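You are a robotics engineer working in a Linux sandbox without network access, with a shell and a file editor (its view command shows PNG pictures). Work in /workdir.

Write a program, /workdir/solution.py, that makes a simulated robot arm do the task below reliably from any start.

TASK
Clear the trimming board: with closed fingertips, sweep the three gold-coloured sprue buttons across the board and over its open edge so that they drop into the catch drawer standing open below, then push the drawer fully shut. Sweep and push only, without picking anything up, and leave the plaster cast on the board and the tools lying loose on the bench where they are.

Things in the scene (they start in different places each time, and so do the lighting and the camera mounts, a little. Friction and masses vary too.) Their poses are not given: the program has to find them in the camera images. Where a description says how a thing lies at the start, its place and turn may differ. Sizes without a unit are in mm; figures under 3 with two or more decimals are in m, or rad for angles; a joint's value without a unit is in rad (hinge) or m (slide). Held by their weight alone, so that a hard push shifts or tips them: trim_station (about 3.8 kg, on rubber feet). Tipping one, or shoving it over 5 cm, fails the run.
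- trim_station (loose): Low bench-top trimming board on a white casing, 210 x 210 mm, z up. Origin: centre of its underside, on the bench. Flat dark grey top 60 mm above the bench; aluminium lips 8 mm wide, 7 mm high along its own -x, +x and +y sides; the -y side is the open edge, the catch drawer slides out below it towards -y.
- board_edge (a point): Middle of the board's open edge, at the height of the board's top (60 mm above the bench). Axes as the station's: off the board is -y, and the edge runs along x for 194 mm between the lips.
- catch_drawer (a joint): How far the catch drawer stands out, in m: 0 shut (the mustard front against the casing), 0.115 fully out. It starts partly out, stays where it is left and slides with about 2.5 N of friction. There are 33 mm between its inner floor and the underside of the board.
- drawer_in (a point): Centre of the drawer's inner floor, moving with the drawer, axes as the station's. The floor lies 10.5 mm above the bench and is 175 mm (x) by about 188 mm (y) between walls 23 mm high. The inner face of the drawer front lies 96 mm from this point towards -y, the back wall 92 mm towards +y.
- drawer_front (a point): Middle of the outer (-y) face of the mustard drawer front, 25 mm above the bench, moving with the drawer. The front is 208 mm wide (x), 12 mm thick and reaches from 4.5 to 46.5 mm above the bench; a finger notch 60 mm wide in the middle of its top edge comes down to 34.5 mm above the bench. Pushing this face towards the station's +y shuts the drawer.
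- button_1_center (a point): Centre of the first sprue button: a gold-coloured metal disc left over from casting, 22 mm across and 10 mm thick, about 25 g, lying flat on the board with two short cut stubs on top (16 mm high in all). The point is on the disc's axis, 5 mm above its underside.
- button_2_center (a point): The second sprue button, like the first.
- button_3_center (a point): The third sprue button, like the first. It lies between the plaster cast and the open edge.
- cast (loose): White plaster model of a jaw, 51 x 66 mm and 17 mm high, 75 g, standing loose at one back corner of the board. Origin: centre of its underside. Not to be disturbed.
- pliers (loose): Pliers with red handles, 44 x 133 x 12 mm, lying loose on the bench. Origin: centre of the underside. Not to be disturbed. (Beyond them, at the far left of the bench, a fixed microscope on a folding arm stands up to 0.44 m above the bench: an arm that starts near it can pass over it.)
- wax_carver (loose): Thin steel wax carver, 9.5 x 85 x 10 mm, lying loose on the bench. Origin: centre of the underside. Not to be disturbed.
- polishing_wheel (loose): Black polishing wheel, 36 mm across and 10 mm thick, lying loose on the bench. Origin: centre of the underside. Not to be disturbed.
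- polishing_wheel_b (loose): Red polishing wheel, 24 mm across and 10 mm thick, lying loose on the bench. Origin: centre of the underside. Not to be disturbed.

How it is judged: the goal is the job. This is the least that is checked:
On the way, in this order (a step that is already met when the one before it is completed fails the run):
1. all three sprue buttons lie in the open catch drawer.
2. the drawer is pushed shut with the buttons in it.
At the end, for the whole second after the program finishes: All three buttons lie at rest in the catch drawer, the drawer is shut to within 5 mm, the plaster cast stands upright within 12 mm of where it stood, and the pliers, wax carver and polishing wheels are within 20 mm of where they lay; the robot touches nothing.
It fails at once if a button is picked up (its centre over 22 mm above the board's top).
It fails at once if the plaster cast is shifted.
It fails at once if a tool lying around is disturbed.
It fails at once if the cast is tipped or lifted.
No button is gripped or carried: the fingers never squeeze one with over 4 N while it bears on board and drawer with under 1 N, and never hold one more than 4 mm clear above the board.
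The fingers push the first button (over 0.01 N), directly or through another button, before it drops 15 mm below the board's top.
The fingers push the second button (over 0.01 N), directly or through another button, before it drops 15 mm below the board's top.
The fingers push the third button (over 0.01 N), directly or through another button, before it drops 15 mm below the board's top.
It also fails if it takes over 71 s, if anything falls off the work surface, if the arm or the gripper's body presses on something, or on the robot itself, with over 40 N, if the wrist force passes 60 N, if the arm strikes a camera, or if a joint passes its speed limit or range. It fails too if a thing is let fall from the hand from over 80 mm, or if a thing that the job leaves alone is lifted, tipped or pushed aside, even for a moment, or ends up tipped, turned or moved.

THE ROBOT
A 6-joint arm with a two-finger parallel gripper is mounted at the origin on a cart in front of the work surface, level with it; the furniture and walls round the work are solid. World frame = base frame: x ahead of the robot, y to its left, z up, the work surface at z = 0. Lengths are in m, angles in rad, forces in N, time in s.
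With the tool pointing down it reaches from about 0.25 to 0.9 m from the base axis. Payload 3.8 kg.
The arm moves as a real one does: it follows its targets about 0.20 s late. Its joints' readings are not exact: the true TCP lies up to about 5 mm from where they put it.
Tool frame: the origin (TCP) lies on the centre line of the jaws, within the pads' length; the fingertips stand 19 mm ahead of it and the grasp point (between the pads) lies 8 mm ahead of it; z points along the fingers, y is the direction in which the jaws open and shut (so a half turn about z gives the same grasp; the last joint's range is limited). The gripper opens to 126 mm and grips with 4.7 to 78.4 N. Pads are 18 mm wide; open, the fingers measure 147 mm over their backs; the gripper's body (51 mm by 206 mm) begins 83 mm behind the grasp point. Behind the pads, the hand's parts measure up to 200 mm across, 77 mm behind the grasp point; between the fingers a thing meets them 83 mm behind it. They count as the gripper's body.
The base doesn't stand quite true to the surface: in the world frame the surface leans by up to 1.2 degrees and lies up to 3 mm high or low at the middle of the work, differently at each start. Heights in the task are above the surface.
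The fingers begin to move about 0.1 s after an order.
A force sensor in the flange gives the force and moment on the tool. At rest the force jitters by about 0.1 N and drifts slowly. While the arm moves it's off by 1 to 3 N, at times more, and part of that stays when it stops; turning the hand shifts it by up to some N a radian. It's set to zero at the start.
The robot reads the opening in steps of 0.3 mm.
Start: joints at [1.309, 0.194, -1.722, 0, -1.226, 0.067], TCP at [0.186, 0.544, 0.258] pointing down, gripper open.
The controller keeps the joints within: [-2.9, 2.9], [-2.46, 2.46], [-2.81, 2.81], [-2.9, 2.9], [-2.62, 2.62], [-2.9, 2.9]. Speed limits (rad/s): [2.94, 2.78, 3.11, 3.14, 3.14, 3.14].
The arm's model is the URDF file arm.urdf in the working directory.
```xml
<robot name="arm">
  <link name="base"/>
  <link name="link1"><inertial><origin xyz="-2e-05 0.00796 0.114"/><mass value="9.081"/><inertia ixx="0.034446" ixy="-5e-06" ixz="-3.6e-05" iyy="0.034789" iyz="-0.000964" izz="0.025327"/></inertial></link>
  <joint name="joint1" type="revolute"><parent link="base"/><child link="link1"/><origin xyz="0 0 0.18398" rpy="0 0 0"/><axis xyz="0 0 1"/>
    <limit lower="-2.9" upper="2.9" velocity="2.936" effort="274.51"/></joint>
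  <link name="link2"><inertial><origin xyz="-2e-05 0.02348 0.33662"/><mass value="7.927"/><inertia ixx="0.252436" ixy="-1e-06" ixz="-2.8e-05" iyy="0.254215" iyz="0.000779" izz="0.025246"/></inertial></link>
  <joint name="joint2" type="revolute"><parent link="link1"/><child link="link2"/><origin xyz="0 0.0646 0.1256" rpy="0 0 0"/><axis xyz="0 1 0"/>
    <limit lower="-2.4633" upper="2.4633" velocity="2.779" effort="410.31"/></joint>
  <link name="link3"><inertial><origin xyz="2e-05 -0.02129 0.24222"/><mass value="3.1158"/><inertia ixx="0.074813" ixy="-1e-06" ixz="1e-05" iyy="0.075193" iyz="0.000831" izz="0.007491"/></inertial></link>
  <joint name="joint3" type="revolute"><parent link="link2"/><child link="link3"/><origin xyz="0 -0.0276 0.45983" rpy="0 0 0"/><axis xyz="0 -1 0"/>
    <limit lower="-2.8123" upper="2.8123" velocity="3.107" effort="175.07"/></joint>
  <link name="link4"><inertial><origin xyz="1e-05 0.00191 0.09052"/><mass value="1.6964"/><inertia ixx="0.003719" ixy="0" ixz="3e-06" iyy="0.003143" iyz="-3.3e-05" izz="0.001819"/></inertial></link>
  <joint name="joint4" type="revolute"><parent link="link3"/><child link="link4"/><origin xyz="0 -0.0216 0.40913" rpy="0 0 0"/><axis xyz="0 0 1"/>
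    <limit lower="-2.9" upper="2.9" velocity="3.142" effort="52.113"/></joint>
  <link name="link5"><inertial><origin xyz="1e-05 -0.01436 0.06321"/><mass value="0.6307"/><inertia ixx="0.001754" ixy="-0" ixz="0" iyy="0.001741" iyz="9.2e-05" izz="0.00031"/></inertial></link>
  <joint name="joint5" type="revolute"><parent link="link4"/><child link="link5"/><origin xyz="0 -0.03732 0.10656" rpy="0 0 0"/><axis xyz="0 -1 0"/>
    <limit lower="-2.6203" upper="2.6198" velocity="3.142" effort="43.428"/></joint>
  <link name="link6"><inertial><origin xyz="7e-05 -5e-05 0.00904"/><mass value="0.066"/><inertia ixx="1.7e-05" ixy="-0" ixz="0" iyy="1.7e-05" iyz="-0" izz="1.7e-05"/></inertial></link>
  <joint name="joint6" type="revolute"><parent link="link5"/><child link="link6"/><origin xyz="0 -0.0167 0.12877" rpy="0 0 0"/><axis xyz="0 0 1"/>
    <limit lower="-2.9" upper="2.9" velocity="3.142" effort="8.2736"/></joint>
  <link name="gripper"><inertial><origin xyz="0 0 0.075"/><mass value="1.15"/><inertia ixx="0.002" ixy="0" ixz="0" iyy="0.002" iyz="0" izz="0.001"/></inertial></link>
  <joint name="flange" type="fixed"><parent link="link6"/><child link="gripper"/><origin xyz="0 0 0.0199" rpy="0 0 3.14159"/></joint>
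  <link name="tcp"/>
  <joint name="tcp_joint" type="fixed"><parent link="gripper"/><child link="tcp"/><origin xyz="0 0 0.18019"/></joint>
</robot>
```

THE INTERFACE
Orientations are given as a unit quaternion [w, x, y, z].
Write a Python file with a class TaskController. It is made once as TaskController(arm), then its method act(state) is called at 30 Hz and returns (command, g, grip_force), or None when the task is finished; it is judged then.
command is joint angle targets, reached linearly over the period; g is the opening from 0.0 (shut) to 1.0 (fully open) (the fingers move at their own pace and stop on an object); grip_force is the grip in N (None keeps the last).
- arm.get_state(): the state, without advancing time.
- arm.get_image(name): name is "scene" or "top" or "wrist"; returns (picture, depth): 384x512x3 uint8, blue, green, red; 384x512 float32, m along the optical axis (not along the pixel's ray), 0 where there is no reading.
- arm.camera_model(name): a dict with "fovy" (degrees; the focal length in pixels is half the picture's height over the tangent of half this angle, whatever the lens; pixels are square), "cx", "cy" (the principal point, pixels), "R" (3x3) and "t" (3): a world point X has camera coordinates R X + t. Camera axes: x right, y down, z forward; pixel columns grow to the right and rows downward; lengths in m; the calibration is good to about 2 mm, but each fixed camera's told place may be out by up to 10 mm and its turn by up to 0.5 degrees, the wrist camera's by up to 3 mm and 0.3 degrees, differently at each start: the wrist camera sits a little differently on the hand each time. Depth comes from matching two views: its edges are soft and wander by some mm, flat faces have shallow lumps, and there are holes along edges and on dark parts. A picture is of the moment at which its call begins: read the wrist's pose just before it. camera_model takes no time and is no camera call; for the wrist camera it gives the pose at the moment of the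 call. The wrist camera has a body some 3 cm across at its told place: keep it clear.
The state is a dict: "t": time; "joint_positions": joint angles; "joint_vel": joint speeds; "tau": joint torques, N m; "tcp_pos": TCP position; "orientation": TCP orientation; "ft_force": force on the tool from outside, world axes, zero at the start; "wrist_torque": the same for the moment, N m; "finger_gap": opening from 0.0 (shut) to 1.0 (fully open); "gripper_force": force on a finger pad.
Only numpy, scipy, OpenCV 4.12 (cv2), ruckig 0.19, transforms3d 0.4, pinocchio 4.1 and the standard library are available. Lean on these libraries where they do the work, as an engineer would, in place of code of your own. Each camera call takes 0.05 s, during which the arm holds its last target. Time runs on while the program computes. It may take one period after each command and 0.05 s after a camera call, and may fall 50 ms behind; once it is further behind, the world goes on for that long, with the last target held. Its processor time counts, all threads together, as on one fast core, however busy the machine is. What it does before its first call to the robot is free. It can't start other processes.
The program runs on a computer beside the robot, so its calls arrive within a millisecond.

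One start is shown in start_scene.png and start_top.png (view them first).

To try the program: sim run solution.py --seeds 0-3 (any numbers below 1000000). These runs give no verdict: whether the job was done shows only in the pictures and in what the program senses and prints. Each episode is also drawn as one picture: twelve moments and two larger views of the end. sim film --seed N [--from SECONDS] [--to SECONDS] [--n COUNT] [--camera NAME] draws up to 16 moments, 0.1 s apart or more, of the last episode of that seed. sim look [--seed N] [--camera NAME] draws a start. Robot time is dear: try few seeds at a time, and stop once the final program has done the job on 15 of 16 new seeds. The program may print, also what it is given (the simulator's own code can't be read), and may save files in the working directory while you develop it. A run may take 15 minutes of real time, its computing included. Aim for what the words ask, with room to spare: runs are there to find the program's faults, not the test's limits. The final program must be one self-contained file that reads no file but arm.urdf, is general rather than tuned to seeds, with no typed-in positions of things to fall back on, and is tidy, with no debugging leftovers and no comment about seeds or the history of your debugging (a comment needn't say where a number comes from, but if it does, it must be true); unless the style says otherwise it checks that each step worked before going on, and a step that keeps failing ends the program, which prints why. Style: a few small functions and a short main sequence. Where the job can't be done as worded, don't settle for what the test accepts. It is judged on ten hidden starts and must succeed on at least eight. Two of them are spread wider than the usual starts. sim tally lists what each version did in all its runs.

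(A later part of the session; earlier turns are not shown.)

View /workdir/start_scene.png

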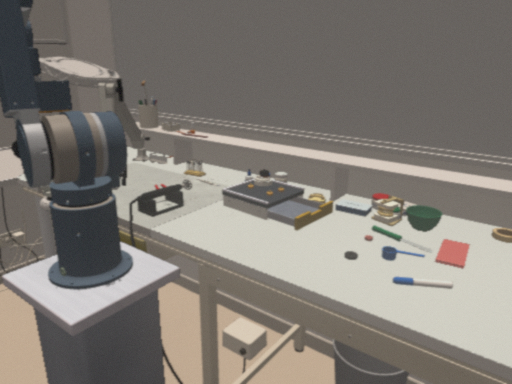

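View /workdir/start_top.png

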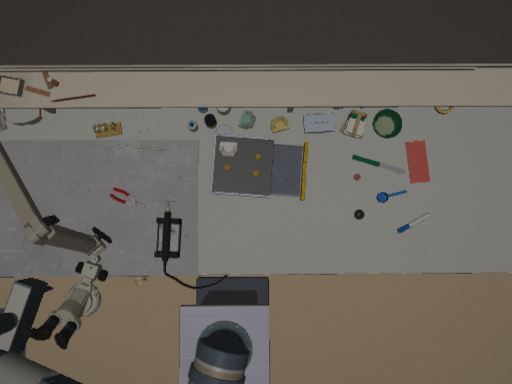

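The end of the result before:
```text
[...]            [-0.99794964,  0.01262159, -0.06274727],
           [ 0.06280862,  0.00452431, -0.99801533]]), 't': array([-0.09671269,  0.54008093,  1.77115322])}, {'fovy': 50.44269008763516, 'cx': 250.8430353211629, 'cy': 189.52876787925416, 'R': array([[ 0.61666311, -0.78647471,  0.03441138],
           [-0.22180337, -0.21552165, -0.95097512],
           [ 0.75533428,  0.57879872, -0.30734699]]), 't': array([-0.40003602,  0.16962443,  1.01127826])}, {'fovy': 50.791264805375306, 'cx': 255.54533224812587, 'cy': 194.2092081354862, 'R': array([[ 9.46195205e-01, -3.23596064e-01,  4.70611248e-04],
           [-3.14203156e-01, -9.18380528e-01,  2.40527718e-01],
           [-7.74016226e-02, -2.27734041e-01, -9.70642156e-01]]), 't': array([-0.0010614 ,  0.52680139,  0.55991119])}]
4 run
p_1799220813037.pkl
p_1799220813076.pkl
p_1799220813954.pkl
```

```bash
cd /workdir; ls d; cat > u.py <<'E'
import pickle,glob,numpy as np,cv2
def cloud(m,d):
    f=192/np.tan(np.radians(m['fovy'])/2); v,u=np.indices(d.shape)
    return (np.dstack([(u-m['cx'])/f*d,(v-m['cy'])/f*d,d])-m['t'])@m['R']
def col(z,a,b,ok):
    c=cv2.applyColorMap(np.uint8(np.clip((z-a)/(b-a),0,1)*255),cv2.COLORMAP_TURBO); c[~ok]=0; return c
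E
python3 -c "
from u import *
from scipy.spatial.transform import Rotation as Ro
o=pickle.load(open(sorted(glob.glob('d/p_*'))[0],'rb'))
r=[]
for n in('top','scene','wrist'):
    m,i,d=o[n];P=cloud(m,d);r.append(np.vstack([i,col(P[...,2],-.02,.5,d>0),col(P[...,2],-.02,.1,d>0)]))
    print(n,-m['R'].T@m['t'])
cv2.imwrite('m.png',np.hstack(r))
st=o['st'];R=Ro.from_quat(st['orientation'],scalar_first=True).as_matrix();m=o['wrist'][0]
print(R,R.T@(-m['R'].T@m['t']-st['tcp_pos']),R.T@m['R'].T)
m,i,d=o['top'];P=cloud(m,d)
np.set_printoptions(linewidth=250,precision=0,suppress=True)
print(np.arange(-.5,.9,.05)*100)
for x in np.arange(1,0,-.05):
  print(round(x,2),np.array([ (lambda z:np.percentile(z,97)*100 if len(z) else -99)(P[(d>0)&(abs(P[...,0]-x)<.025)&(abs(P[...,1]-y)<.025)][:,2]) for y in np.arange(-.5,.9,.05)]))
"
```

View /workdir/m.png

```text
p_1799220813037.pkl
p_1799220813076.pkl
p_1799220813954.pkl
top [ 0.48724121 -0.08958564  1.77915262]
scene [-0.44818205 -0.85590524  0.51987017]
wrist [0.20985108 0.61098731 0.41679193]
[[ 3.22917770e-01  9.46426901e-01 -4.84767605e-04]
 [ 9.46425663e-01 -3.22918132e-01 -1.53139284e-03]
 [-1.60589163e-03  3.57174615e-05 -9.99998710e-01]] [ 0.07124511  0.00131381 -0.16023578] [[-6.95189345e-04 -9.71036716e-01 -2.38929304e-01]
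 [ 9.99999669e-01 -7.76131432e-04  2.44687449e-04]
 [-4.23041040e-04 -2.38929055e-01  9.71036934e-01]]
[-50. -45. -40. -35. -30. -25. -20. -15. -10.  -5.  -0.   5.  10.  15.  20.  25.  30.  35.  40.  45.  50.  55.  60.  65.  70.  75.  80.  85.]
1.0 [-99 -99 -99 -99 -99 -99 -99 -99 -99 -99 -99 -99 -99 -99 -99 -99 -99 -99 -99 -99 -99 -99 -99 -99 -99 -99 -99 -99]
0.95 [ 60.  61.  60.  61.  61.  61.  61.  62.  62.  62.  62.  63.  63.  63.  63.  63.  63.  63.  63.  64.  63.  54.  44.  35.  26.  18. -99. -99.]
0.9 [ 15.  15.  15.  15.  15.  15.  15.  15.  15.  15.  15.  15.  15.  15.  15.  16.  15.  15.  15.  15.  16.  19.  17.  17.  17.  16. -99. -99.]
0.85 [ 15.  15.  16.  15.  15.  15.  15.  15.  15.  15.  15.  15.  15.  15.  15.  16.  16.  15.  15.  15.  15.  15.  15.  16.  17.  15.   5. -99.]
0.8 [13.  6.  2.  2.  2.  0.  1.  1.  1.  2.  0.  6.  4.  4.  0.  0. -0. -0.  3.  3.  1. -0.  1.  1.  1.  1.  1. -1.]
0.75 [ 3.  6.  3.  1.  1.  0.  0.  0.  1.  0.  0. -0.  1.  3.  0.  0.  0.  0.  2.  3.  1.  1. -0.  0.  1.  1.  2. -1.]
0.7 [  0.   0.  -0.  -0.   0.   0.  -0.   1.   0.   0.  -0.  -0.  -0.   0.   1.   1.   1.   0.   1.   0.   1.   1.   0.   1.  20.   2.   4. -99.]
0.65 [ -0.  -0.  -0.  -1.   1.   3.   2.   6.   5.   5.   2.   1.  -0.   0.  -0.   0.   1.   0.   1.   1.   0.   1.   1.  26.  26.   3. -99. -99.]
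0.6 [  0.   0.   1.   0.   2.   3.   3.   7.   6.   8.   8.   6.   0.   0.  -0.   0.   1.   0.   1.   0.   1.   1.  31.  30.  28.  18.   9. -99.]
0.55 [ 0. -0.  0.  0.  3.  2.  4.  6.  6.  7.  7.  5.  0.  0.  1.  0.  1.  1.  0.  0.  1. 33. 34. 31. 22. 14.  4.  0.]
0.5 [  0.  -0.   1.   1.   3.   2.   5.   7.   6.   7.   6.   2.   0.   1.   4.   1.   1.   1.   1.   1.   1.  39.  36.  29.  20.  12.   2. -99.]
0.45 [-0.  1.  1.  1.  1.  1.  5.  6.  7.  6.  7.  1.  0.  3.  8.  5.  1.  2.  2. 42. 42. 40. 34. 24. 14.  4.  1.  0.]
0.4 [-0.  0.  0.  0.  0.  1.  1.  2.  3.  3.  6.  0.  1.  1.  7.  4.  1.  1.  7. 38. 42. 41. 24. 23. 11.  2.  1.  0.]
0.35 [ 0.  0.  0.  1.  1.  1.  1.  1.  1.  1.  1.  1.  1.  1.  7.  5.  1.  1.  3. 20. 23.  5.  8.  4.  3.  1.  1. -0.]
0.3 [1. 1. 1. 1. 1. 1. 0. 0. 1. 1. 0. 1. 1. 1. 6. 3. 1. 1. 1. 8. 7. 3. 1. 1. 2. 1. 1. 0.]
0.25 [ 0.  0.  0. -0. -0. -0. -1.  1.  0.  0.  0.  1.  1.  1.  3.  3.  1.  0.  1.  8. 44. 44.  1. 10.  1.  1.  1.  0.]
0.2 [-99. -99. -99. -99. -99. -99. -99. -99. -99. -32. -24. -39. -99. -25. -99. -99. -99.  -5. -99.  10.  44.  55. -10.  -1.   1.   0. -14. -21.]
0.15 [-62. -75. -99. -75. -75. -74. -75.   0.   1.   1.   1.   1.   1.   1. -36. -39. -99. -99.  66.  66.  65.  55.  46. -57. -18. -30. -42. -53.]
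0.1 [-77. -77. -77. -78. -76. -76. -75.   0.   1.   1.  38.  37.   2.   1. -65. -54.  67.  69.  69.  68.  67.  47.  46. -70. -73. -99. -34. -55.]
0.05 [-78. -77. -77. -78. -76. -77. -75.  -1.   1.  37.  38.  38.   3.   2. -66. -75. -77.  56.  51. -77.  20. -76.  34. -23. -77. -99. -99. -57.]
```

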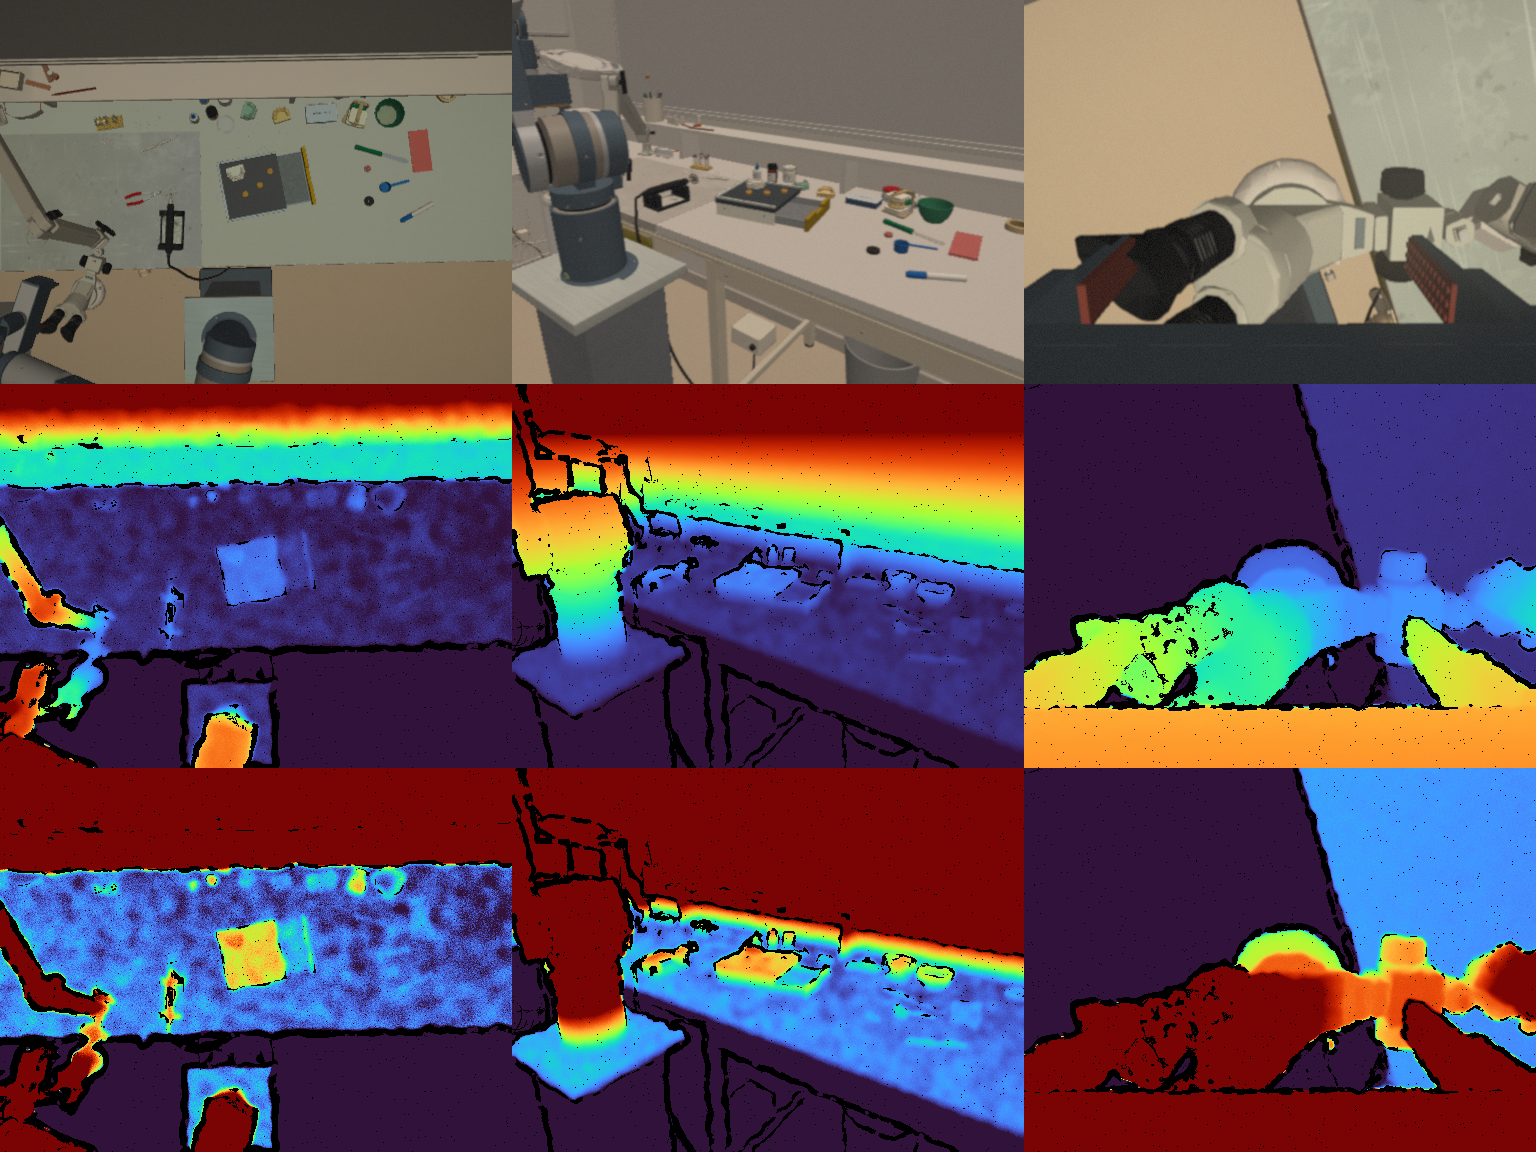

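```bash
cd /workdir; cat > t1.py <<'E'
from u import *
import sys
R=[]
for i in range(1,7):
    im=cv2.imread(f'pics/look_{i}.png');h=cv2.cvtColor(im,cv2.COLOR_BGR2HSV)
    m=cv2.inRange(h,(12,130,50),(32,255,255))
    n,l,s,c=cv2.connectedComponentsWithStats(m)
    print(i,[(s[k,4],c[k].round().tolist(),np.median(h[l==k],0).tolist()) for k in range(1,n) if s[k,4]>12])
E
python3 t1.py
cat > probe2.py <<'E'
import pickle,time,numpy as np,cv2,pinocchio as pin
from u import cloud
DT=1/30
def down(yaw):
    c,s=np.cos(yaw),np.sin(yaw); return np.array([[c,s,0],[s,-c,0],[0,0,-1.]])
class TaskController:
    def __init__(s,arm):
        s.arm=arm; s.m=pin.buildModelFromUrdf('arm.urdf'); s.d=s.m.createData(); s.f=s.m.getFrameId('tcp'); s.gen=s.run(); s.g=1.; s.log=[]; s.o={}
    def act(s,st):
        s.st=st; q=next(s.gen,None)
        if q is None:
            s.o['log']=s.log; pickle.dump(s.o,open(f'd/q_{time.time_ns()}.pkl','wb')); return None
        s.log.append(np.r_[st['t'],s.p,st['tcp_pos'],st['ft_force'],st['finger_gap']])
        return q,s.g,20.
    def ik(s,p,yaw):
        T=pin.SE3(down(yaw),p);q=s.q.copy()
        for _ in range(20):
            J=pin.computeFrameJacobian(s.m,s.d,q,s.f);pin.framesForwardKinematics(s.m,s.d,q)
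            e=pin.log6(s.d.oMf[s.f].actInv(T)).vector
            if np.linalg.norm(e)<1e-6:break
            q+=np.linalg.solve(J,e)
        s.q,s.p,s.yaw=q,p,yaw;return q
    def move(s,p,yaw,T):
        p0,y0=s.p,s.yaw;n=int(T/DT)
        for i in range(1,n+1):
            u=i/n;u=u**3*(10-15*u+6*u*u);yield s.ik(p0+(p-p0)*u,y0+(yaw-y0)*u)
    def wait(s,T):
        for i in range(int(T/DT)):yield s.q
    def snap(s,k,n='wrist'):
        s.o[k]=(s.arm.camera_model(n),)+tuple(s.arm.get_image(n))+(s.st,);return s.o[k]
    def run(s):
        s.q=s.st['joint_positions'].copy();s.p=s.st['tcp_pos'].copy();s.yaw=s.q[0]-s.q[5]
        m,im,d,_=s.snap('top','top');P=cloud(m,d)
        k=cv2.morphologyEx(np.uint8((P[...,2]>.04)&(P[...,2]<.1)&(d>0)),cv2.MORPH_OPEN,np.ones((25,25)))
        c=np.median(P[k>0],0);print(c)
        yield from s.move(np.r_[s.p[:2],.5],s.yaw,1.2)
        Y=-np.pi/2
        yield from s.move(np.r_[c[0],c[1],.5],Y,2.5)
        for h in(.35,.25):
            yield from s.move(np.r_[c[0],c[1]-.05,h],Y,1);yield from s.wait(.6);s.snap(h)
        s.g=0.
        yield from s.wait(1.5);s.snap('c.25')
        yield from s.move(np.r_[c[0],c[1],.12],Y,1);yield from s.wait(.6);s.snap('c.12');s.snap('scene','scene')
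        # touch in a free spot near the back
        yield from s.move(np.r_[c[0]-.02,c[1]+.08,.12],Y,.8)
        yield from s.move(np.r_[s.p[:2],.095],Y,.6);yield from s.wait(.4)
        f0=s.st['ft_force'][2]
        while s.st['ft_force'][2]-f0<4 and s.p[2]>.065: yield s.ik(s.p-[0,0,.01*DT],Y)
        yield from s.wait(.5);s.snap('touch')
        yield from s.move(s.p+[0,0,.05],Y,.6)
E
sim run probe2.py --seeds 2
```

```text
1 [(np.int32(31), [281.0, 111.0], [21.0, 132.0, 121.0]), (np.int32(180), [111.0, 123.0], [22.0, 152.0, 119.0]), (np.int32(202), [308.0, 175.0], [23.0, 235.0, 128.0]), (np.int32(30), [269.0, 171.0], [20.0, 171.0, 119.0]), (np.int32(30), [259.0, 185.0], [20.0, 166.5, 123.5]), (np.int32(29), [245.0, 194.0], [20.0, 175.0, 127.0])]
2 [(np.int32(169), [116.0, 128.0], [20.0, 144.0, 122.0]), (np.int32(29), [301.0, 159.0], [20.0, 176.0, 138.0]), (np.int32(206), [334.0, 184.0], [23.0, 235.0, 129.0]), (np.int32(29), [262.0, 169.0], [20.0, 175.0, 135.0]), (np.int32(27), [288.0, 179.0], [20.0, 175.0, 143.0])]
3 [(np.int32(193), [118.0, 126.0], [19.0, 150.0, 129.0]), (np.int32(209), [330.0, 164.0], [23.0, 220.0, 138.0]), (np.int32(23), [286.0, 151.0], [20.0, 173.0, 132.0]), (np.int32(26), [294.0, 174.0], [20.0, 172.5, 132.5]), (np.int32(24), [269.0, 177.0], [20.0, 174.5, 134.5])]
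4 [(np.int32(142), [112.0, 136.0], [21.0, 140.0, 114.0]), (np.int32(27), [295.0, 177.0], [21.0, 173.0, 122.0]), (np.int32(209), [336.0, 204.0], [23.0, 238.0, 146.0]), (np.int32(24), [277.0, 205.0], [21.0, 176.0, 123.0]), (np.int32(29), [297.0, 207.0], [21.0, 175.0, 123.0])]
5 [(np.int32(109), [118.0, 130.0], [21.0, 137.0, 113.0]), (np.int32(196), [319.0, 186.0], [25.0, 237.0, 146.0]), (np.int32(24), [286.0, 169.0], [22.0, 169.0, 124.0]), (np.int32(26), [263.0, 191.0], [22.0, 172.0, 126.0]), (np.int32(25), [278.0, 192.0], [22.0, 169.0, 128.0])]
6 [(np.int32(84), [117.0, 122.0], [20.0, 134.5, 114.0]), (np.int32(177), [306.0, 205.0], [23.0, 182.0, 136.0]), (np.int32(18), [268.0, 182.0], [20.0, 145.0, 114.5]), (np.int32(21), [231.0, 203.0], [20.0, 147.0, 114.0]), (np.int32(20), [250.0, 206.0], [20.0, 146.0, 112.0])]
seed 2: stopped at 0.00 s: the program stopped with an error, or used up its computing time (0.0 s)
  peaks (forces smoothed over 0.04 s; joint_speed as a share of its limit): {'wrist_N': 0.0, 'joint_speed': 0.0}
  printed:
    Traceback (most recent call last):
      File "/workdir/probe2.py", line 2, in <module>
        from u import cloud
    ModuleNotFoundError: No module named 'u'
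1 run
```

```bash
cd /workdir; sed -i '/from u import cloud/d' probe2.py; sed -n 2,4p u.py >> probe2.py; sim run probe2.py --seeds 2; ls d pics
```

```text
seed 2: ran (15.52 s)
  peaks (forces smoothed over 0.04 s; joint_speed as a share of its limit): {'wrist_N': 24.59, 'joint_speed': 0.45}
  printed:
    [ 0.6124707  -0.13866434  0.06514049]
seed 2 drawn, picture: /workdir/pics/film_6_2.png
1 run
d:
p_1799220813037.pkl
p_1799220813076.pkl
p_1799220813954.pkl
q_1799220894451048687.pkl

pics:
film_6_2.png
look_1.png
look_2.png
look_3.png
look_4.png
look_5.png
look_6.png
look_7.png
```

```bash
cd /workdir; python3 -c "
from u import *
o=pickle.load(open(sorted(glob.glob('d/q_*'))[0],'rb'))
r=[]
for n in(.35,.25,'c.25','c.12'):
    m,i,d,st=o[n];P=cloud(m,d);r.append(np.vstack([i,col(P[...,2],-.01,.09,d>0),col(P[...,2],.05,.085,d>0)]))
cv2.imwrite('m.png',np.hstack(r))
np.set_printoptions(linewidth=250,precision=4,suppress=True)
L=np.array(o['log']);print(L[-60:-15]);print(L[::8])
cv2.imwrite('m2.png',np.hstack([cv2.resize(o['scene'][1][80:272,130:386],None,fx=4,fy=4,interpolation=cv2.INTER_CUBIC),cv2.resize(o['touch'][1],None,fx=2,fy=2)]))
"
```

View /workdir/m.png

View /workdir/m2.png

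```text
[[12.1667  0.5925 -0.0587  0.094   0.5928 -0.0585  0.0955 -2.9131  0.9204  0.1997  0.0044]
 [12.2     0.5925 -0.0587  0.0937  0.5928 -0.0585  0.0955 -3.0828  0.6095  0.4187  0.0044]
 [12.2333  0.5925 -0.0587  0.0933  0.5929 -0.0585  0.0955 -2.6654  0.4054  0.548   0.0044]
 [12.2667  0.5925 -0.0587  0.093   0.593  -0.0585  0.0955 -2.5711  0.3888  0.7664  0.0044]
 [12.3     0.5925 -0.0587  0.0927  0.593  -0.0585  0.0952 -2.9013  0.7378  0.5388  0.0044]
 [12.3333  0.5925 -0.0587  0.0923  0.593  -0.0585  0.0949 -2.5522  0.498   0.3909  0.0044]
 [12.3667  0.5925 -0.0587  0.092   0.593  -0.0585  0.0945 -2.7959  0.8159  0.5807  0.0044]
 [12.4     0.5925 -0.0587  0.0917  0.5928 -0.0585  0.0941 -2.8722  0.6199  0.6229  0.0044]
 [12.4333  0.5925 -0.0587  0.0913  0.5926 -0.0585  0.0936 -3.24    0.2699  0.4242  0.0044]
 [12.4667  0.5925 -0.0587  0.091   0.5924 -0.0585  0.0931 -3.1471  0.2656  0.2833  0.0044]
 [12.5     0.5925 -0.0587  0.0907  0.5923 -0.0585  0.0927 -2.82    0.0888 -0.1425  0.0044]
 [12.5333  0.5925 -0.0587  0.0903  0.5922 -0.0584  0.0923 -3.0529  0.4205  0.1065  0.0044]
 [12.5667  0.5925 -0.0587  0.09    0.5922 -0.0585  0.0919 -2.8321  0.4368 -0.0371  0.0044]
 [12.6     0.5925 -0.0587  0.0897  0.5922 -0.0585  0.0916 -3.328   0.2466 -0.1538  0.0044]
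 [12.6333  0.5925 -0.0587  0.0893  0.5923 -0.0585  0.0914 -3.2755  0.0456  0.3381  0.0044]
 [12.6667  0.5925 -0.0587  0.089   0.5924 -0.0585  0.0911 -3.417   0.2066  0.3622  0.0044]
 [12.7     0.5925 -0.0587  0.0887  0.5924 -0.0585  0.0908 -3.1982 -0.0807  0.8531  0.0044]
 [12.7333  0.5925 -0.0587  0.0883  0.5924 -0.0585  0.0905 -3.0218  0.3625  0.4164  0.0044]
 [12.7667  0.5925 -0.0587  0.088   0.5925 -0.0585  0.0902 -3.1171  0.6743  0.5091  0.0044]
 [12.8     0.5925 -0.0587  0.0877  0.5925 -0.0585  0.0899 -3.1004  0.8361  0.287   0.0044]
 [12.8333  0.5925 -0.0587  0.0873  0.5925 -0.0585  0.0896 -3.5238  0.7087  0.866   0.0044]
 [12.8667  0.5925 -0.0587  0.087   0.5925 -0.0585  0.0892 -3.5609  0.8267  1.0125  0.0044]
 [12.9     0.5925 -0.0587  0.0867  0.5925 -0.0585  0.0889 -3.373   0.7007  0.3713  0.0044]
 [12.9333  0.5925 -0.0587  0.0863  0.5925 -0.0585  0.0886 -3.442   0.1135  0.517   0.0044]
 [12.9667  0.5925 -0.0587  0.086   0.5925 -0.0585  0.0882 -3.1064  0.5468  0.6014  0.0044]
 [13.      0.5925 -0.0587  0.0857  0.5925 -0.0585  0.0879 -2.9541  0.4552  0.3459  0.0044]
 [13.0333  0.5925 -0.0587  0.0853  0.5925 -0.0585  0.0876 -3.0161  0.8517  0.9526  0.0044]
 [13.0667  0.5925 -0.0587  0.0853  0.5925 -0.0585  0.0874 -4.4437  1.6597  8.6913  0.0044]
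 [13.1     0.5925 -0.0587  0.0853  0.5925 -0.0585  0.0873 -5.1213  2.3824 14.3288  0.0044]
 [13.1333  0.5925 -0.0587  0.0853  0.5925 -0.0585  0.0873 -5.6368  2.7028 16.9366  0.0044]
 [13.1667  0.5925 -0.0587  0.0853  0.5925 -0.0584  0.0873 -5.7409  2.8006 18.7823  0.0044]
 [13.2     0.5925 -0.0587  0.0853  0.5925 -0.0585  0.0872 -5.8864  3.1168 19.5382  0.0044]
 [13.2333  0.5925 -0.0587  0.0853  0.5925 -0.0584  0.0872 -7.8221  3.3994 21.7631  0.0044]
 [13.2667  0.5925 -0.0587  0.0853  0.5926 -0.0584  0.0872 -8.1182  3.453  22.3864  0.0044]
 [13.3     0.5925 -0.0587  0.0853  0.5926 -0.0584  0.0872 -8.3151  3.5146 23.1146  0.0044]
 [13.3333  0.5925 -0.0587  0.0853  0.5926 -0.0584  0.0872 -8.402   3.4121 23.4528  0.0044]
 [13.3667  0.5925 -0.0587  0.0853  0.5926 -0.0584  0.0872 -8.3778  3.5708 23.5895  0.0044]
 [13.4     0.5925 -0.0587  0.0853  0.5926 -0.0584  0.0872 -8.2394  3.4115 24.1579  0.0044]
 [13.4333  0.5925 -0.0587  0.0853  0.5926 -0.0584  0.0872 -8.3832  3.4371 23.9919  0.0044]
 [13.4667  0.5925 -0.0587  0.0853  0.5926 -0.0585  0.0872 -8.4971  3.6279 23.914   0.0044]
 [13.5     0.5925 -0.0587  0.0853  0.5926 -0.0584  0.0872 -8.2188  3.5235 24.1629  0.0044]
 [13.5333  0.5925 -0.0587  0.0853  0.5926 -0.0584  0.0872 -8.3915  3.7162 23.9333  0.0044]
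 [13.5667  0.5925 -0.0587  0.0854  0.5926 -0.0584  0.0872 -8.6738  3.7913 24.1898  0.0044]
 [13.65    0.5925 -0.0587  0.0859  0.5926 -0.0584  0.0872 -8.3303  3.6834 24.2913  0.0044]
 [13.6833  0.5925 -0.0587  0.0871  0.5926 -0.0584  0.0872 -8.5322  3.639  24.2663  0.0044]]
[[ 0.      0.1855  0.5435  0.2565  0.1855  0.5435  0.2564  0.      0.      0.      0.9996]
 [ 0.3167  0.1855  0.5435  0.2816  0.1855  0.5435  0.2564  0.2132  0.3858 -0.3181  0.9996]
 [ 0.5833  0.1855  0.5435  0.3655  0.1851  0.5422  0.2922  0.9487  0.0125 -1.2338  0.9996]
 [ 0.85    0.1855  0.5435  0.4585  0.1856  0.544   0.3788  0.0397  0.0266 -0.3822  0.9996]
 [ 1.1167  0.1855  0.5435  0.4988  0.1859  0.5452  0.4639  0.4833 -0.5222  0.9338  0.9996]
 [ 1.3833  0.1866  0.5417  0.5     0.1854  0.5433  0.4987  0.6673 -0.1819 -0.3866  0.9996]
 [ 1.65    0.2023  0.5166  0.5     0.1872  0.5406  0.5001 -0.6879  0.4699  0.4049  0.9996]
 [ 1.9167  0.2442  0.4496  0.5     0.2083  0.5072  0.4983 -1.3091  0.4995  0.8008  0.9996]
 [ 2.1833  0.3113  0.3425  0.5     0.2545  0.4344  0.4994 -0.7113  2.1475 -0.0887  0.9996]
 [ 2.45    0.3936  0.2109  0.5     0.3257  0.3265  0.5    -1.9829 -0.2916 -0.1869  0.9996]
 [ 2.7167  0.4769  0.0779  0.5     0.4065  0.1951  0.5    -2.4483 -0.1251 -1.5092  0.9996]
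 [ 2.9833  0.5466 -0.0334  0.5     0.4834  0.0656  0.501  -2.6445 -0.6562  0.0312  0.9996]
 [ 3.25    0.5919 -0.1058  0.5     0.5496 -0.0402  0.5011 -3.4511 -0.578   0.1038  0.9996]
 [ 3.5167  0.6105 -0.1356  0.5     0.5915 -0.1079  0.5005 -1.9878  0.9888  0.5703  0.9996]
 [ 3.7833  0.6125 -0.1388  0.4996  0.6082 -0.1343  0.5003 -3.5054  1.2433  0.3565  0.9996]
 [ 4.05    0.6125 -0.1492  0.4685  0.6109 -0.1387  0.4989 -3.2267  0.841   0.9668  0.9996]
 [ 4.3167  0.6125 -0.1728  0.3976  0.6128 -0.1528  0.458  -2.8952  1.2581  1.0931  0.9996]
 [ 4.5833  0.6125 -0.1877  0.3529  0.6119 -0.1749  0.3913 -3.2816  0.8388 -0.1582  0.9996]
 [ 4.85    0.6125 -0.1887  0.35    0.6116 -0.1869  0.3552 -2.8571  0.8381 -0.4295  0.9996]
 [ 5.1167  0.6125 -0.1887  0.35    0.6129 -0.1883  0.3515 -3.2307  0.6797  0.1084  0.9996]
 [ 5.4333  0.6125 -0.1887  0.3497  0.6126 -0.1886  0.3502 -3.4503  1.1727  0.8419  0.9996]
 [ 5.7     0.6125 -0.1887  0.329   0.6129 -0.1887  0.3477 -2.8412  0.6818  1.5304  0.9996]
 [ 5.9667  0.6125 -0.1887  0.2817  0.6129 -0.1887  0.3204 -3.6187  1.1535  0.895   0.9996]
 [ 6.2333  0.6125 -0.1887  0.2519  0.6118 -0.1885  0.2751 -2.7509  0.5049 -0.1229  0.9996]
 [ 6.5     0.6125 -0.1887  0.25    0.6121 -0.1886  0.2527 -3.7724  0.2304 -0.4337  0.9996]
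 [ 6.7667  0.6125 -0.1887  0.25    0.6128 -0.1887  0.2509 -2.8449  0.8909 -0.0077  0.9996]
 [ 7.0833  0.6125 -0.1887  0.25    0.6125 -0.1887  0.2501 -3.3857  0.998   0.5852  0.9996]
 [ 7.35    0.6125 -0.1887  0.25    0.6125 -0.1887  0.25   -3.3998  0.9829  0.5798  0.7187]
 [ 7.6167  0.6125 -0.1887  0.25    0.6125 -0.1887  0.25   -3.3353  0.8062  0.4287  0.2455]
 [ 7.8833  0.6125 -0.1887  0.25    0.6125 -0.1887  0.25   -3.467   0.7559  0.4136  0.0044]
 [ 8.15    0.6125 -0.1887  0.25    0.6125 -0.1887  0.25   -3.0751  1.0249  0.5218  0.0044]
 [ 8.4167  0.6125 -0.1887  0.25    0.6125 -0.1887  0.25   -3.4962  0.974   0.4933  0.0044]
 [ 8.7333  0.6125 -0.1869  0.2454  0.6125 -0.1887  0.25   -3.3925  0.9139  0.2626  0.0044]
 [ 9.      0.6125 -0.1698  0.2011  0.6124 -0.1879  0.2389 -3.7898 -0.1127  1.242   0.0044]
 [ 9.2667  0.6125 -0.1468  0.1412  0.6119 -0.1685  0.1897 -2.7554  0.3972  0.2181  0.0044]
 [ 9.5333  0.6125 -0.1387  0.12    0.6103 -0.1477  0.1364 -3.3745  0.2703 -0.3808  0.0044]
 [ 9.8     0.6125 -0.1387  0.12    0.6124 -0.1399  0.1217 -3.3362  0.4969  0.0743  0.0044]
 [10.0667  0.6125 -0.1387  0.12    0.6128 -0.139   0.1208 -3.4034  0.2492  0.0212  0.0044]
 [10.4333  0.6112 -0.1335  0.12    0.6125 -0.1386  0.1201 -2.9598  0.1467  0.0725  0.0044]
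 [10.7     0.6009 -0.0924  0.12    0.6081 -0.1267  0.1152 -2.04    0.4383 -0.4561  0.0044]
 [10.9667  0.5928 -0.0599  0.12    0.5987 -0.085   0.1189 -3.2286  1.2582  0.3065  0.0044]
 [11.2333  0.5925 -0.0587  0.1166  0.5933 -0.0606  0.1202 -3.5761  0.6849  0.1168  0.0044]
 [11.5     0.5925 -0.0587  0.0984  0.5945 -0.0594  0.1171 -3.3042  0.0379  0.741   0.0044]
 [11.7667  0.5925 -0.0587  0.095   0.5922 -0.0593  0.0987 -2.9321  0.6022  0.4283  0.0044]
 [12.0333  0.5925 -0.0587  0.095   0.5926 -0.0585  0.0955 -2.6219  0.3798  0.6534  0.0044]
 [12.3     0.5925 -0.0587  0.0927  0.593  -0.0585  0.0952 -2.9013  0.7378  0.5388  0.0044]
 [12.5667  0.5925 -0.0587  0.09    0.5922 -0.0585  0.0919 -2.8321  0.4368 -0.0371  0.0044]
 [12.8333  0.5925 -0.0587  0.0873  0.5925 -0.0585  0.0896 -3.5238  0.7087  0.866   0.0044]
 [13.1     0.5925 -0.0587  0.0853  0.5925 -0.0585  0.0873 -5.1213  2.3824 14.3288  0.0044]
 [13.3667  0.5925 -0.0587  0.0853  0.5926 -0.0584  0.0872 -8.3778  3.5708 23.5895  0.0044]
 [13.6833  0.5925 -0.0587  0.0871  0.5926 -0.0584  0.0872 -8.5322  3.639  24.2663  0.0044]
 [13.95    0.5925 -0.0587  0.1204  0.5921 -0.0584  0.0877 -2.0917  0.7815 -0.5099  0.0044]]
```

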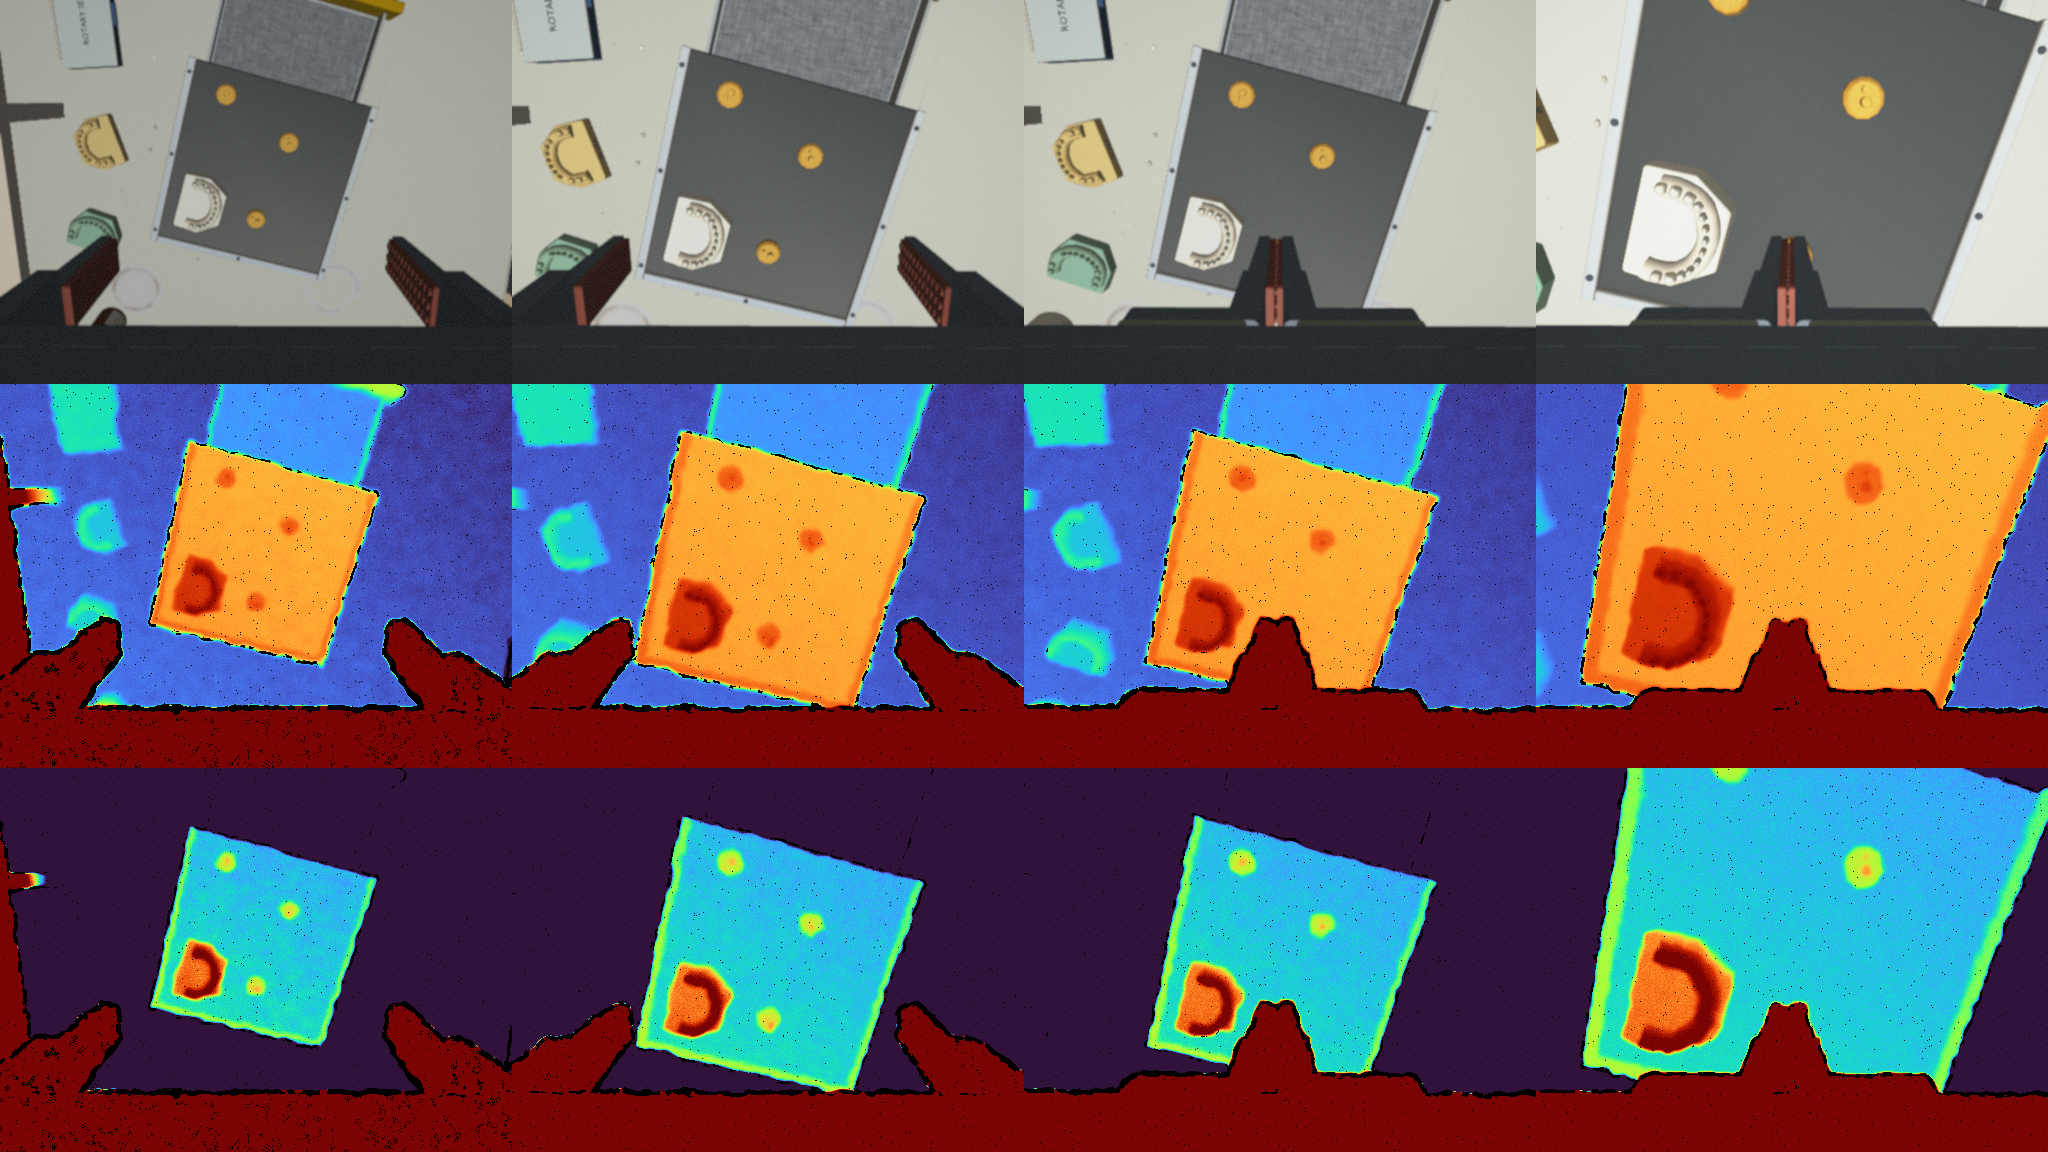

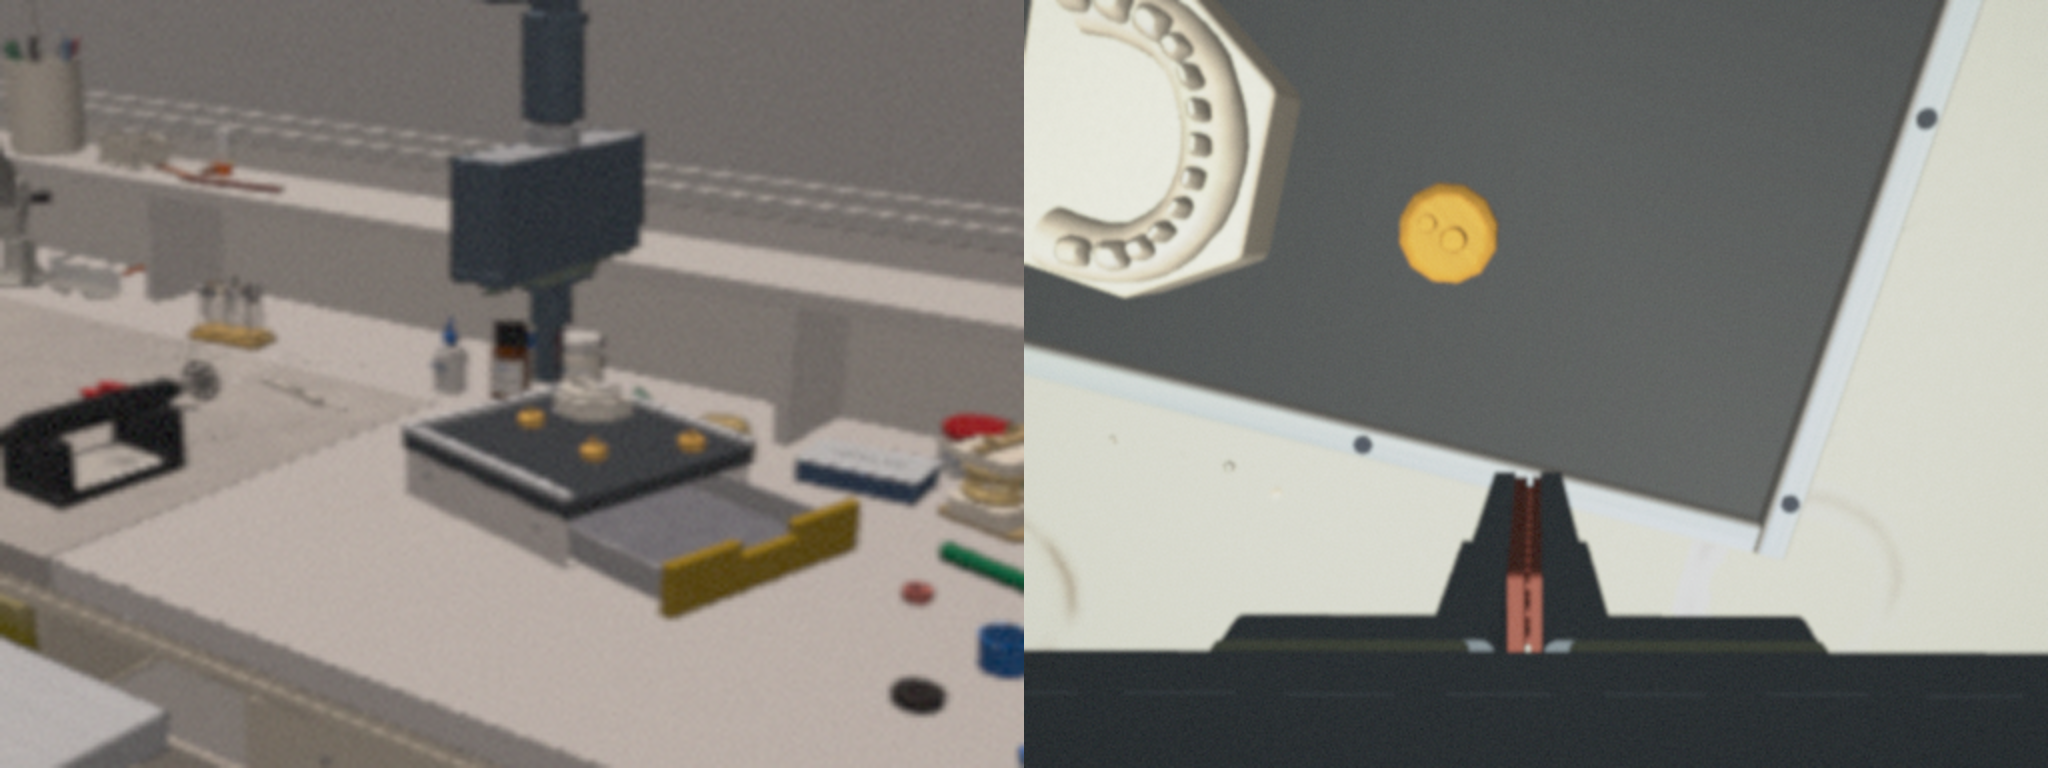

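```bash
cd /workdir; python3 -c "
from u import *
from scipy.spatial.transform import Rotation as Ro
o=pickle.load(open(sorted(glob.glob('d/q_*'))[0],'rb'))
np.set_printoptions(linewidth=250,precision=4,suppress=True)
L=np.array(o['log']);print(L[(L[:,0]>10.2)&(L[:,0]<12)][:,:7])
for n in(.35,.25,'c.25','c.12','touch'):
    m,i,d,st=o[n];P=cloud(m,d);h=cv2.cvtColor(i,cv2.COLOR_BGR2HSV)
    k=(d>0)&(abs(P[...,2]-.061)<.004);Q=P[k];A=np.c_[Q[:,:2]-[.5925,-.0687],np.ones(len(Q))]
    w=np.linalg.lstsq(A,Q[:,2])[0];print(n,w,np.std(A@w-Q[:,2]))
    g=np.uint8((h[...,1]>110)&(abs(h[...,0]-21.)<9)&(P[...,2]>.06)&(P[...,2]<.09));N,l,s,c=cv2.connectedComponentsWithStats(g)
    for j in range(1,N):
        if s[j,4]>80:print('  ',P[l==j].mean(0),np.median(h[l==j],0))
m,i,d,st=o['touch'];P=cloud(m,d);R=Ro.from_quat(st['orientation'],scalar_first=True).as_matrix();T=(P-st['tcp_pos'])@R
for r in range(232,325,5):print(r,T[r,250],T[r,241], np.where(i[r,150:350].max(1)<90)[0][[0,-1]]+150 if r>240 else 0)
m,i,d,st=o['top'];P=cloud(m,d)
for r in range(95,112):print(r,np.median(P[r,260:300],0))
"
```

```text
[[10.3333  0.6124 -0.1383  0.12    0.6126 -0.1387  0.1201]
 [10.3667  0.6121 -0.1374  0.12    0.6125 -0.1387  0.1201]
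 [10.4     0.6118 -0.1358  0.12    0.6125 -0.1387  0.1201]
 [10.4333  0.6112 -0.1335  0.12    0.6125 -0.1386  0.1201]
 [10.4667  0.6104 -0.1304  0.12    0.6125 -0.1385  0.12  ]
 [10.5     0.6094 -0.1265  0.12    0.6124 -0.1382  0.1199]
 [10.5333  0.6083 -0.1219  0.12    0.6122 -0.1376  0.1195]
 [10.5667  0.607  -0.1166  0.12    0.6118 -0.1366  0.119 ]
 [10.6     0.6055 -0.1109  0.12    0.6113 -0.1351  0.1182]
 [10.6333  0.604  -0.1049  0.12    0.6104 -0.1329  0.1171]
 [10.6667  0.6025 -0.0987  0.12    0.6093 -0.1302  0.116 ]
 [10.7     0.6009 -0.0924  0.12    0.6081 -0.1267  0.1152]
 [10.7333  0.5994 -0.0864  0.12    0.6068 -0.1227  0.1148]
 [10.7667  0.598  -0.0807  0.12    0.6056 -0.1181  0.1149]
 [10.8     0.5967 -0.0755  0.12    0.6044 -0.113   0.1153]
 [10.8333  0.5955 -0.0708  0.12    0.6033 -0.1075  0.1159]
 [10.8667  0.5945 -0.0669  0.12    0.6021 -0.1019  0.1167]
 [10.9     0.5938 -0.0638  0.12    0.601  -0.0961  0.1175]
 [10.9333  0.5932 -0.0615  0.12    0.5999 -0.0904  0.1183]
 [10.9667  0.5928 -0.0599  0.12    0.5987 -0.085   0.1189]
 [11.      0.5926 -0.0591  0.12    0.5977 -0.0799  0.1194]
 [11.0333  0.5925 -0.0587  0.12    0.5967 -0.0752  0.1198]
 [11.0667  0.5925 -0.0587  0.12    0.5958 -0.0712  0.12  ]
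 [11.1     0.5925 -0.0587  0.12    0.595  -0.0678  0.1202]
 [11.1333  0.5925 -0.0587  0.1197  0.5944 -0.0651  0.1203]
 [11.1667  0.5925 -0.0587  0.1191  0.5939 -0.0631  0.1203]
 [11.2     0.5925 -0.0587  0.1181  0.5936 -0.0616  0.1203]
 [11.2333  0.5925 -0.0587  0.1166  0.5933 -0.0606  0.1202]
 [11.2667  0.5925 -0.0587  0.1148  0.5932 -0.06    0.1201]
 [11.3     0.5925 -0.0587  0.1125  0.5932 -0.0596  0.1198]
 [11.3333  0.5925 -0.0587  0.1101  0.5933 -0.0594  0.1196]
 [11.3667  0.5925 -0.0587  0.1075  0.5934 -0.0594  0.1194]
 [11.4     0.5925 -0.0587  0.1049  0.5936 -0.0594  0.1191]
 [11.4333  0.5925 -0.0587  0.1025  0.5939 -0.0594  0.1187]
 [11.4667  0.5925 -0.0587  0.1002  0.5942 -0.0594  0.1182]
 [11.5     0.5925 -0.0587  0.0984  0.5945 -0.0594  0.1171]
 [11.5333  0.5925 -0.0587  0.0969  0.5946 -0.0594  0.1155]
 [11.5667  0.5925 -0.0587  0.0959  0.5945 -0.0594  0.1133]
 [11.6     0.5925 -0.0587  0.0953  0.5942 -0.0594  0.1107]
 [11.6333  0.5925 -0.0587  0.095   0.5938 -0.0594  0.1079]
 [11.6667  0.5925 -0.0587  0.095   0.5933 -0.0594  0.1051]
 [11.7     0.5925 -0.0587  0.095   0.5929 -0.0593  0.1026]
 [11.7333  0.5925 -0.0587  0.095   0.5925 -0.0593  0.1004]
 [11.7667  0.5925 -0.0587  0.095   0.5922 -0.0593  0.0987]
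 [11.8     0.5925 -0.0587  0.095   0.592  -0.0591  0.0974]
 [11.8333  0.5925 -0.0587  0.095   0.592  -0.0589  0.0965]
 [11.8667  0.5925 -0.0587  0.095   0.5921 -0.0588  0.096 ]
 [11.9     0.5925 -0.0587  0.095   0.5922 -0.0586  0.0957]
 [11.9333  0.5925 -0.0587  0.095   0.5924 -0.0585  0.0956]
 [11.9667  0.5925 -0.0587  0.095   0.5925 -0.0585  0.0955]]
0.35 [0.007  0.012  0.0614] 0.0013296034546766177
   [ 0.6427 -0.2596  0.0677] [ 20.  161.  176.5]
   [ 0.5752 -0.2088  0.0675] [ 20. 161. 175.]
   [ 0.6113 -0.1221  0.0694] [ 20. 161. 172.]
0.25 [0.0076 0.0122 0.0612] 0.001237428581368784
   [ 0.6423 -0.2597  0.0681] [ 20. 162. 206.]
   [ 0.5751 -0.2087  0.0673] [ 20. 161. 204.]
   [ 0.6109 -0.1224  0.0694] [ 20. 161. 199.]
c.25 [0.0081 0.0123 0.0612] 0.0012367945709607965
   [ 0.6423 -0.2597  0.0683] [ 20. 161. 211.]
   [ 0.575  -0.2089  0.0676] [ 20. 161. 209.]
c.12 [0.0066 0.0128 0.061 ] 0.0011816619759376509
   [ 0.6414 -0.2516  0.0665] [ 21. 161. 234.]
   [ 0.5749 -0.2081  0.0679] [ 22. 155. 236.]
touch [0.0072 0.0149 0.0609] 0.0010293786065238256
   [ 0.6101 -0.1202  0.0697] [ 21. 158. 225.]
232 [ 0.0077 -0.0012  0.0216] [ 0.0081 -0.0055  0.0204] 0
237 [ 0.0061 -0.0012  0.0192] [ 0.0066 -0.0054  0.018 ] 0
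242 [ 0.0059 -0.0011  0.0131] [ 0.0067 -0.0051  0.0112] [234 268]
247 [ 0.0068 -0.001   0.0046] [ 0.0072 -0.0049  0.0037] [233 270]
252 [ 0.0068 -0.001  -0.001 ] [ 0.0073 -0.0047 -0.0022] [231 271]
257 [ 0.0061 -0.0009 -0.0047] [ 0.0067 -0.0046 -0.0061] [229 272]
262 [ 0.0059 -0.0009 -0.0093] [ 0.007  -0.0044 -0.0118] [228 274]
267 [ 0.0053 -0.0008 -0.0128] [ 0.0071 -0.0042 -0.0169] [226 275]
272 [ 0.0056 -0.0007 -0.0182] [ 0.0086 -0.0039 -0.0246] [219 280]
277 [ 0.0057 -0.0007 -0.0226] [ 0.0099 -0.0037 -0.0314] [217 282]
282 [ 0.0064 -0.0006 -0.0281] [ 0.0109 -0.0034 -0.0373] [216 283]
287 [ 0.0047 -0.0006 -0.0287] [ 0.0089 -0.0035 -0.0368] [214 284]
292 [ 0.0035 -0.0006 -0.0301] [ 0.0058 -0.0036 -0.0345] [212 286]
297 [ 0.0006 -0.0006 -0.0282] [ 0.0054 -0.0035 -0.0371] [210 287]
302 [-0.0005 -0.0006 -0.0297] [ 0.0075 -0.0032 -0.0444] [208 289]
307 [-0.0027 -0.0006 -0.0293] [ 0.004  -0.0034 -0.0413] [206 291]
312 [-0.0048 -0.0006 -0.0291] [ 0.0017 -0.0034 -0.0404] [150 349]
317 [-0.0069 -0.0007 -0.029 ] [ 0.001  -0.0034 -0.0422] [150 349]
322 [-0.0089 -0.0007 -0.0291] [ 0.0007 -0.0033 -0.0448] [150 349]
95 [ 0.8545 -0.1836  0.1629]
96 [ 0.852  -0.1834  0.1613]
97 [ 0.8488 -0.1833  0.1608]
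98 [ 0.8469 -0.1832  0.1557]
99 [ 0.8455 -0.18    0.1528]
100 [ 0.8418 -0.1428  0.1518]
101 [ 0.4412 -0.1261  1.8103]
102 [ 0.4412 -0.1261  1.8103]
103 [ 0.4412 -0.1261  1.8103]
104 [ 0.8543 -0.1875  0.0325]
105 [ 0.8547 -0.1875  0.0176]
106 [ 0.8528 -0.1876  0.0094]
107 [ 0.8497 -0.1874  0.0093]
108 [ 0.8457 -0.1874  0.0092]
109 [ 0.8421 -0.1838  0.0065]
110 [ 0.8383 -0.1872  0.0072]
111 [ 0.8346 -0.1871  0.0063]
```

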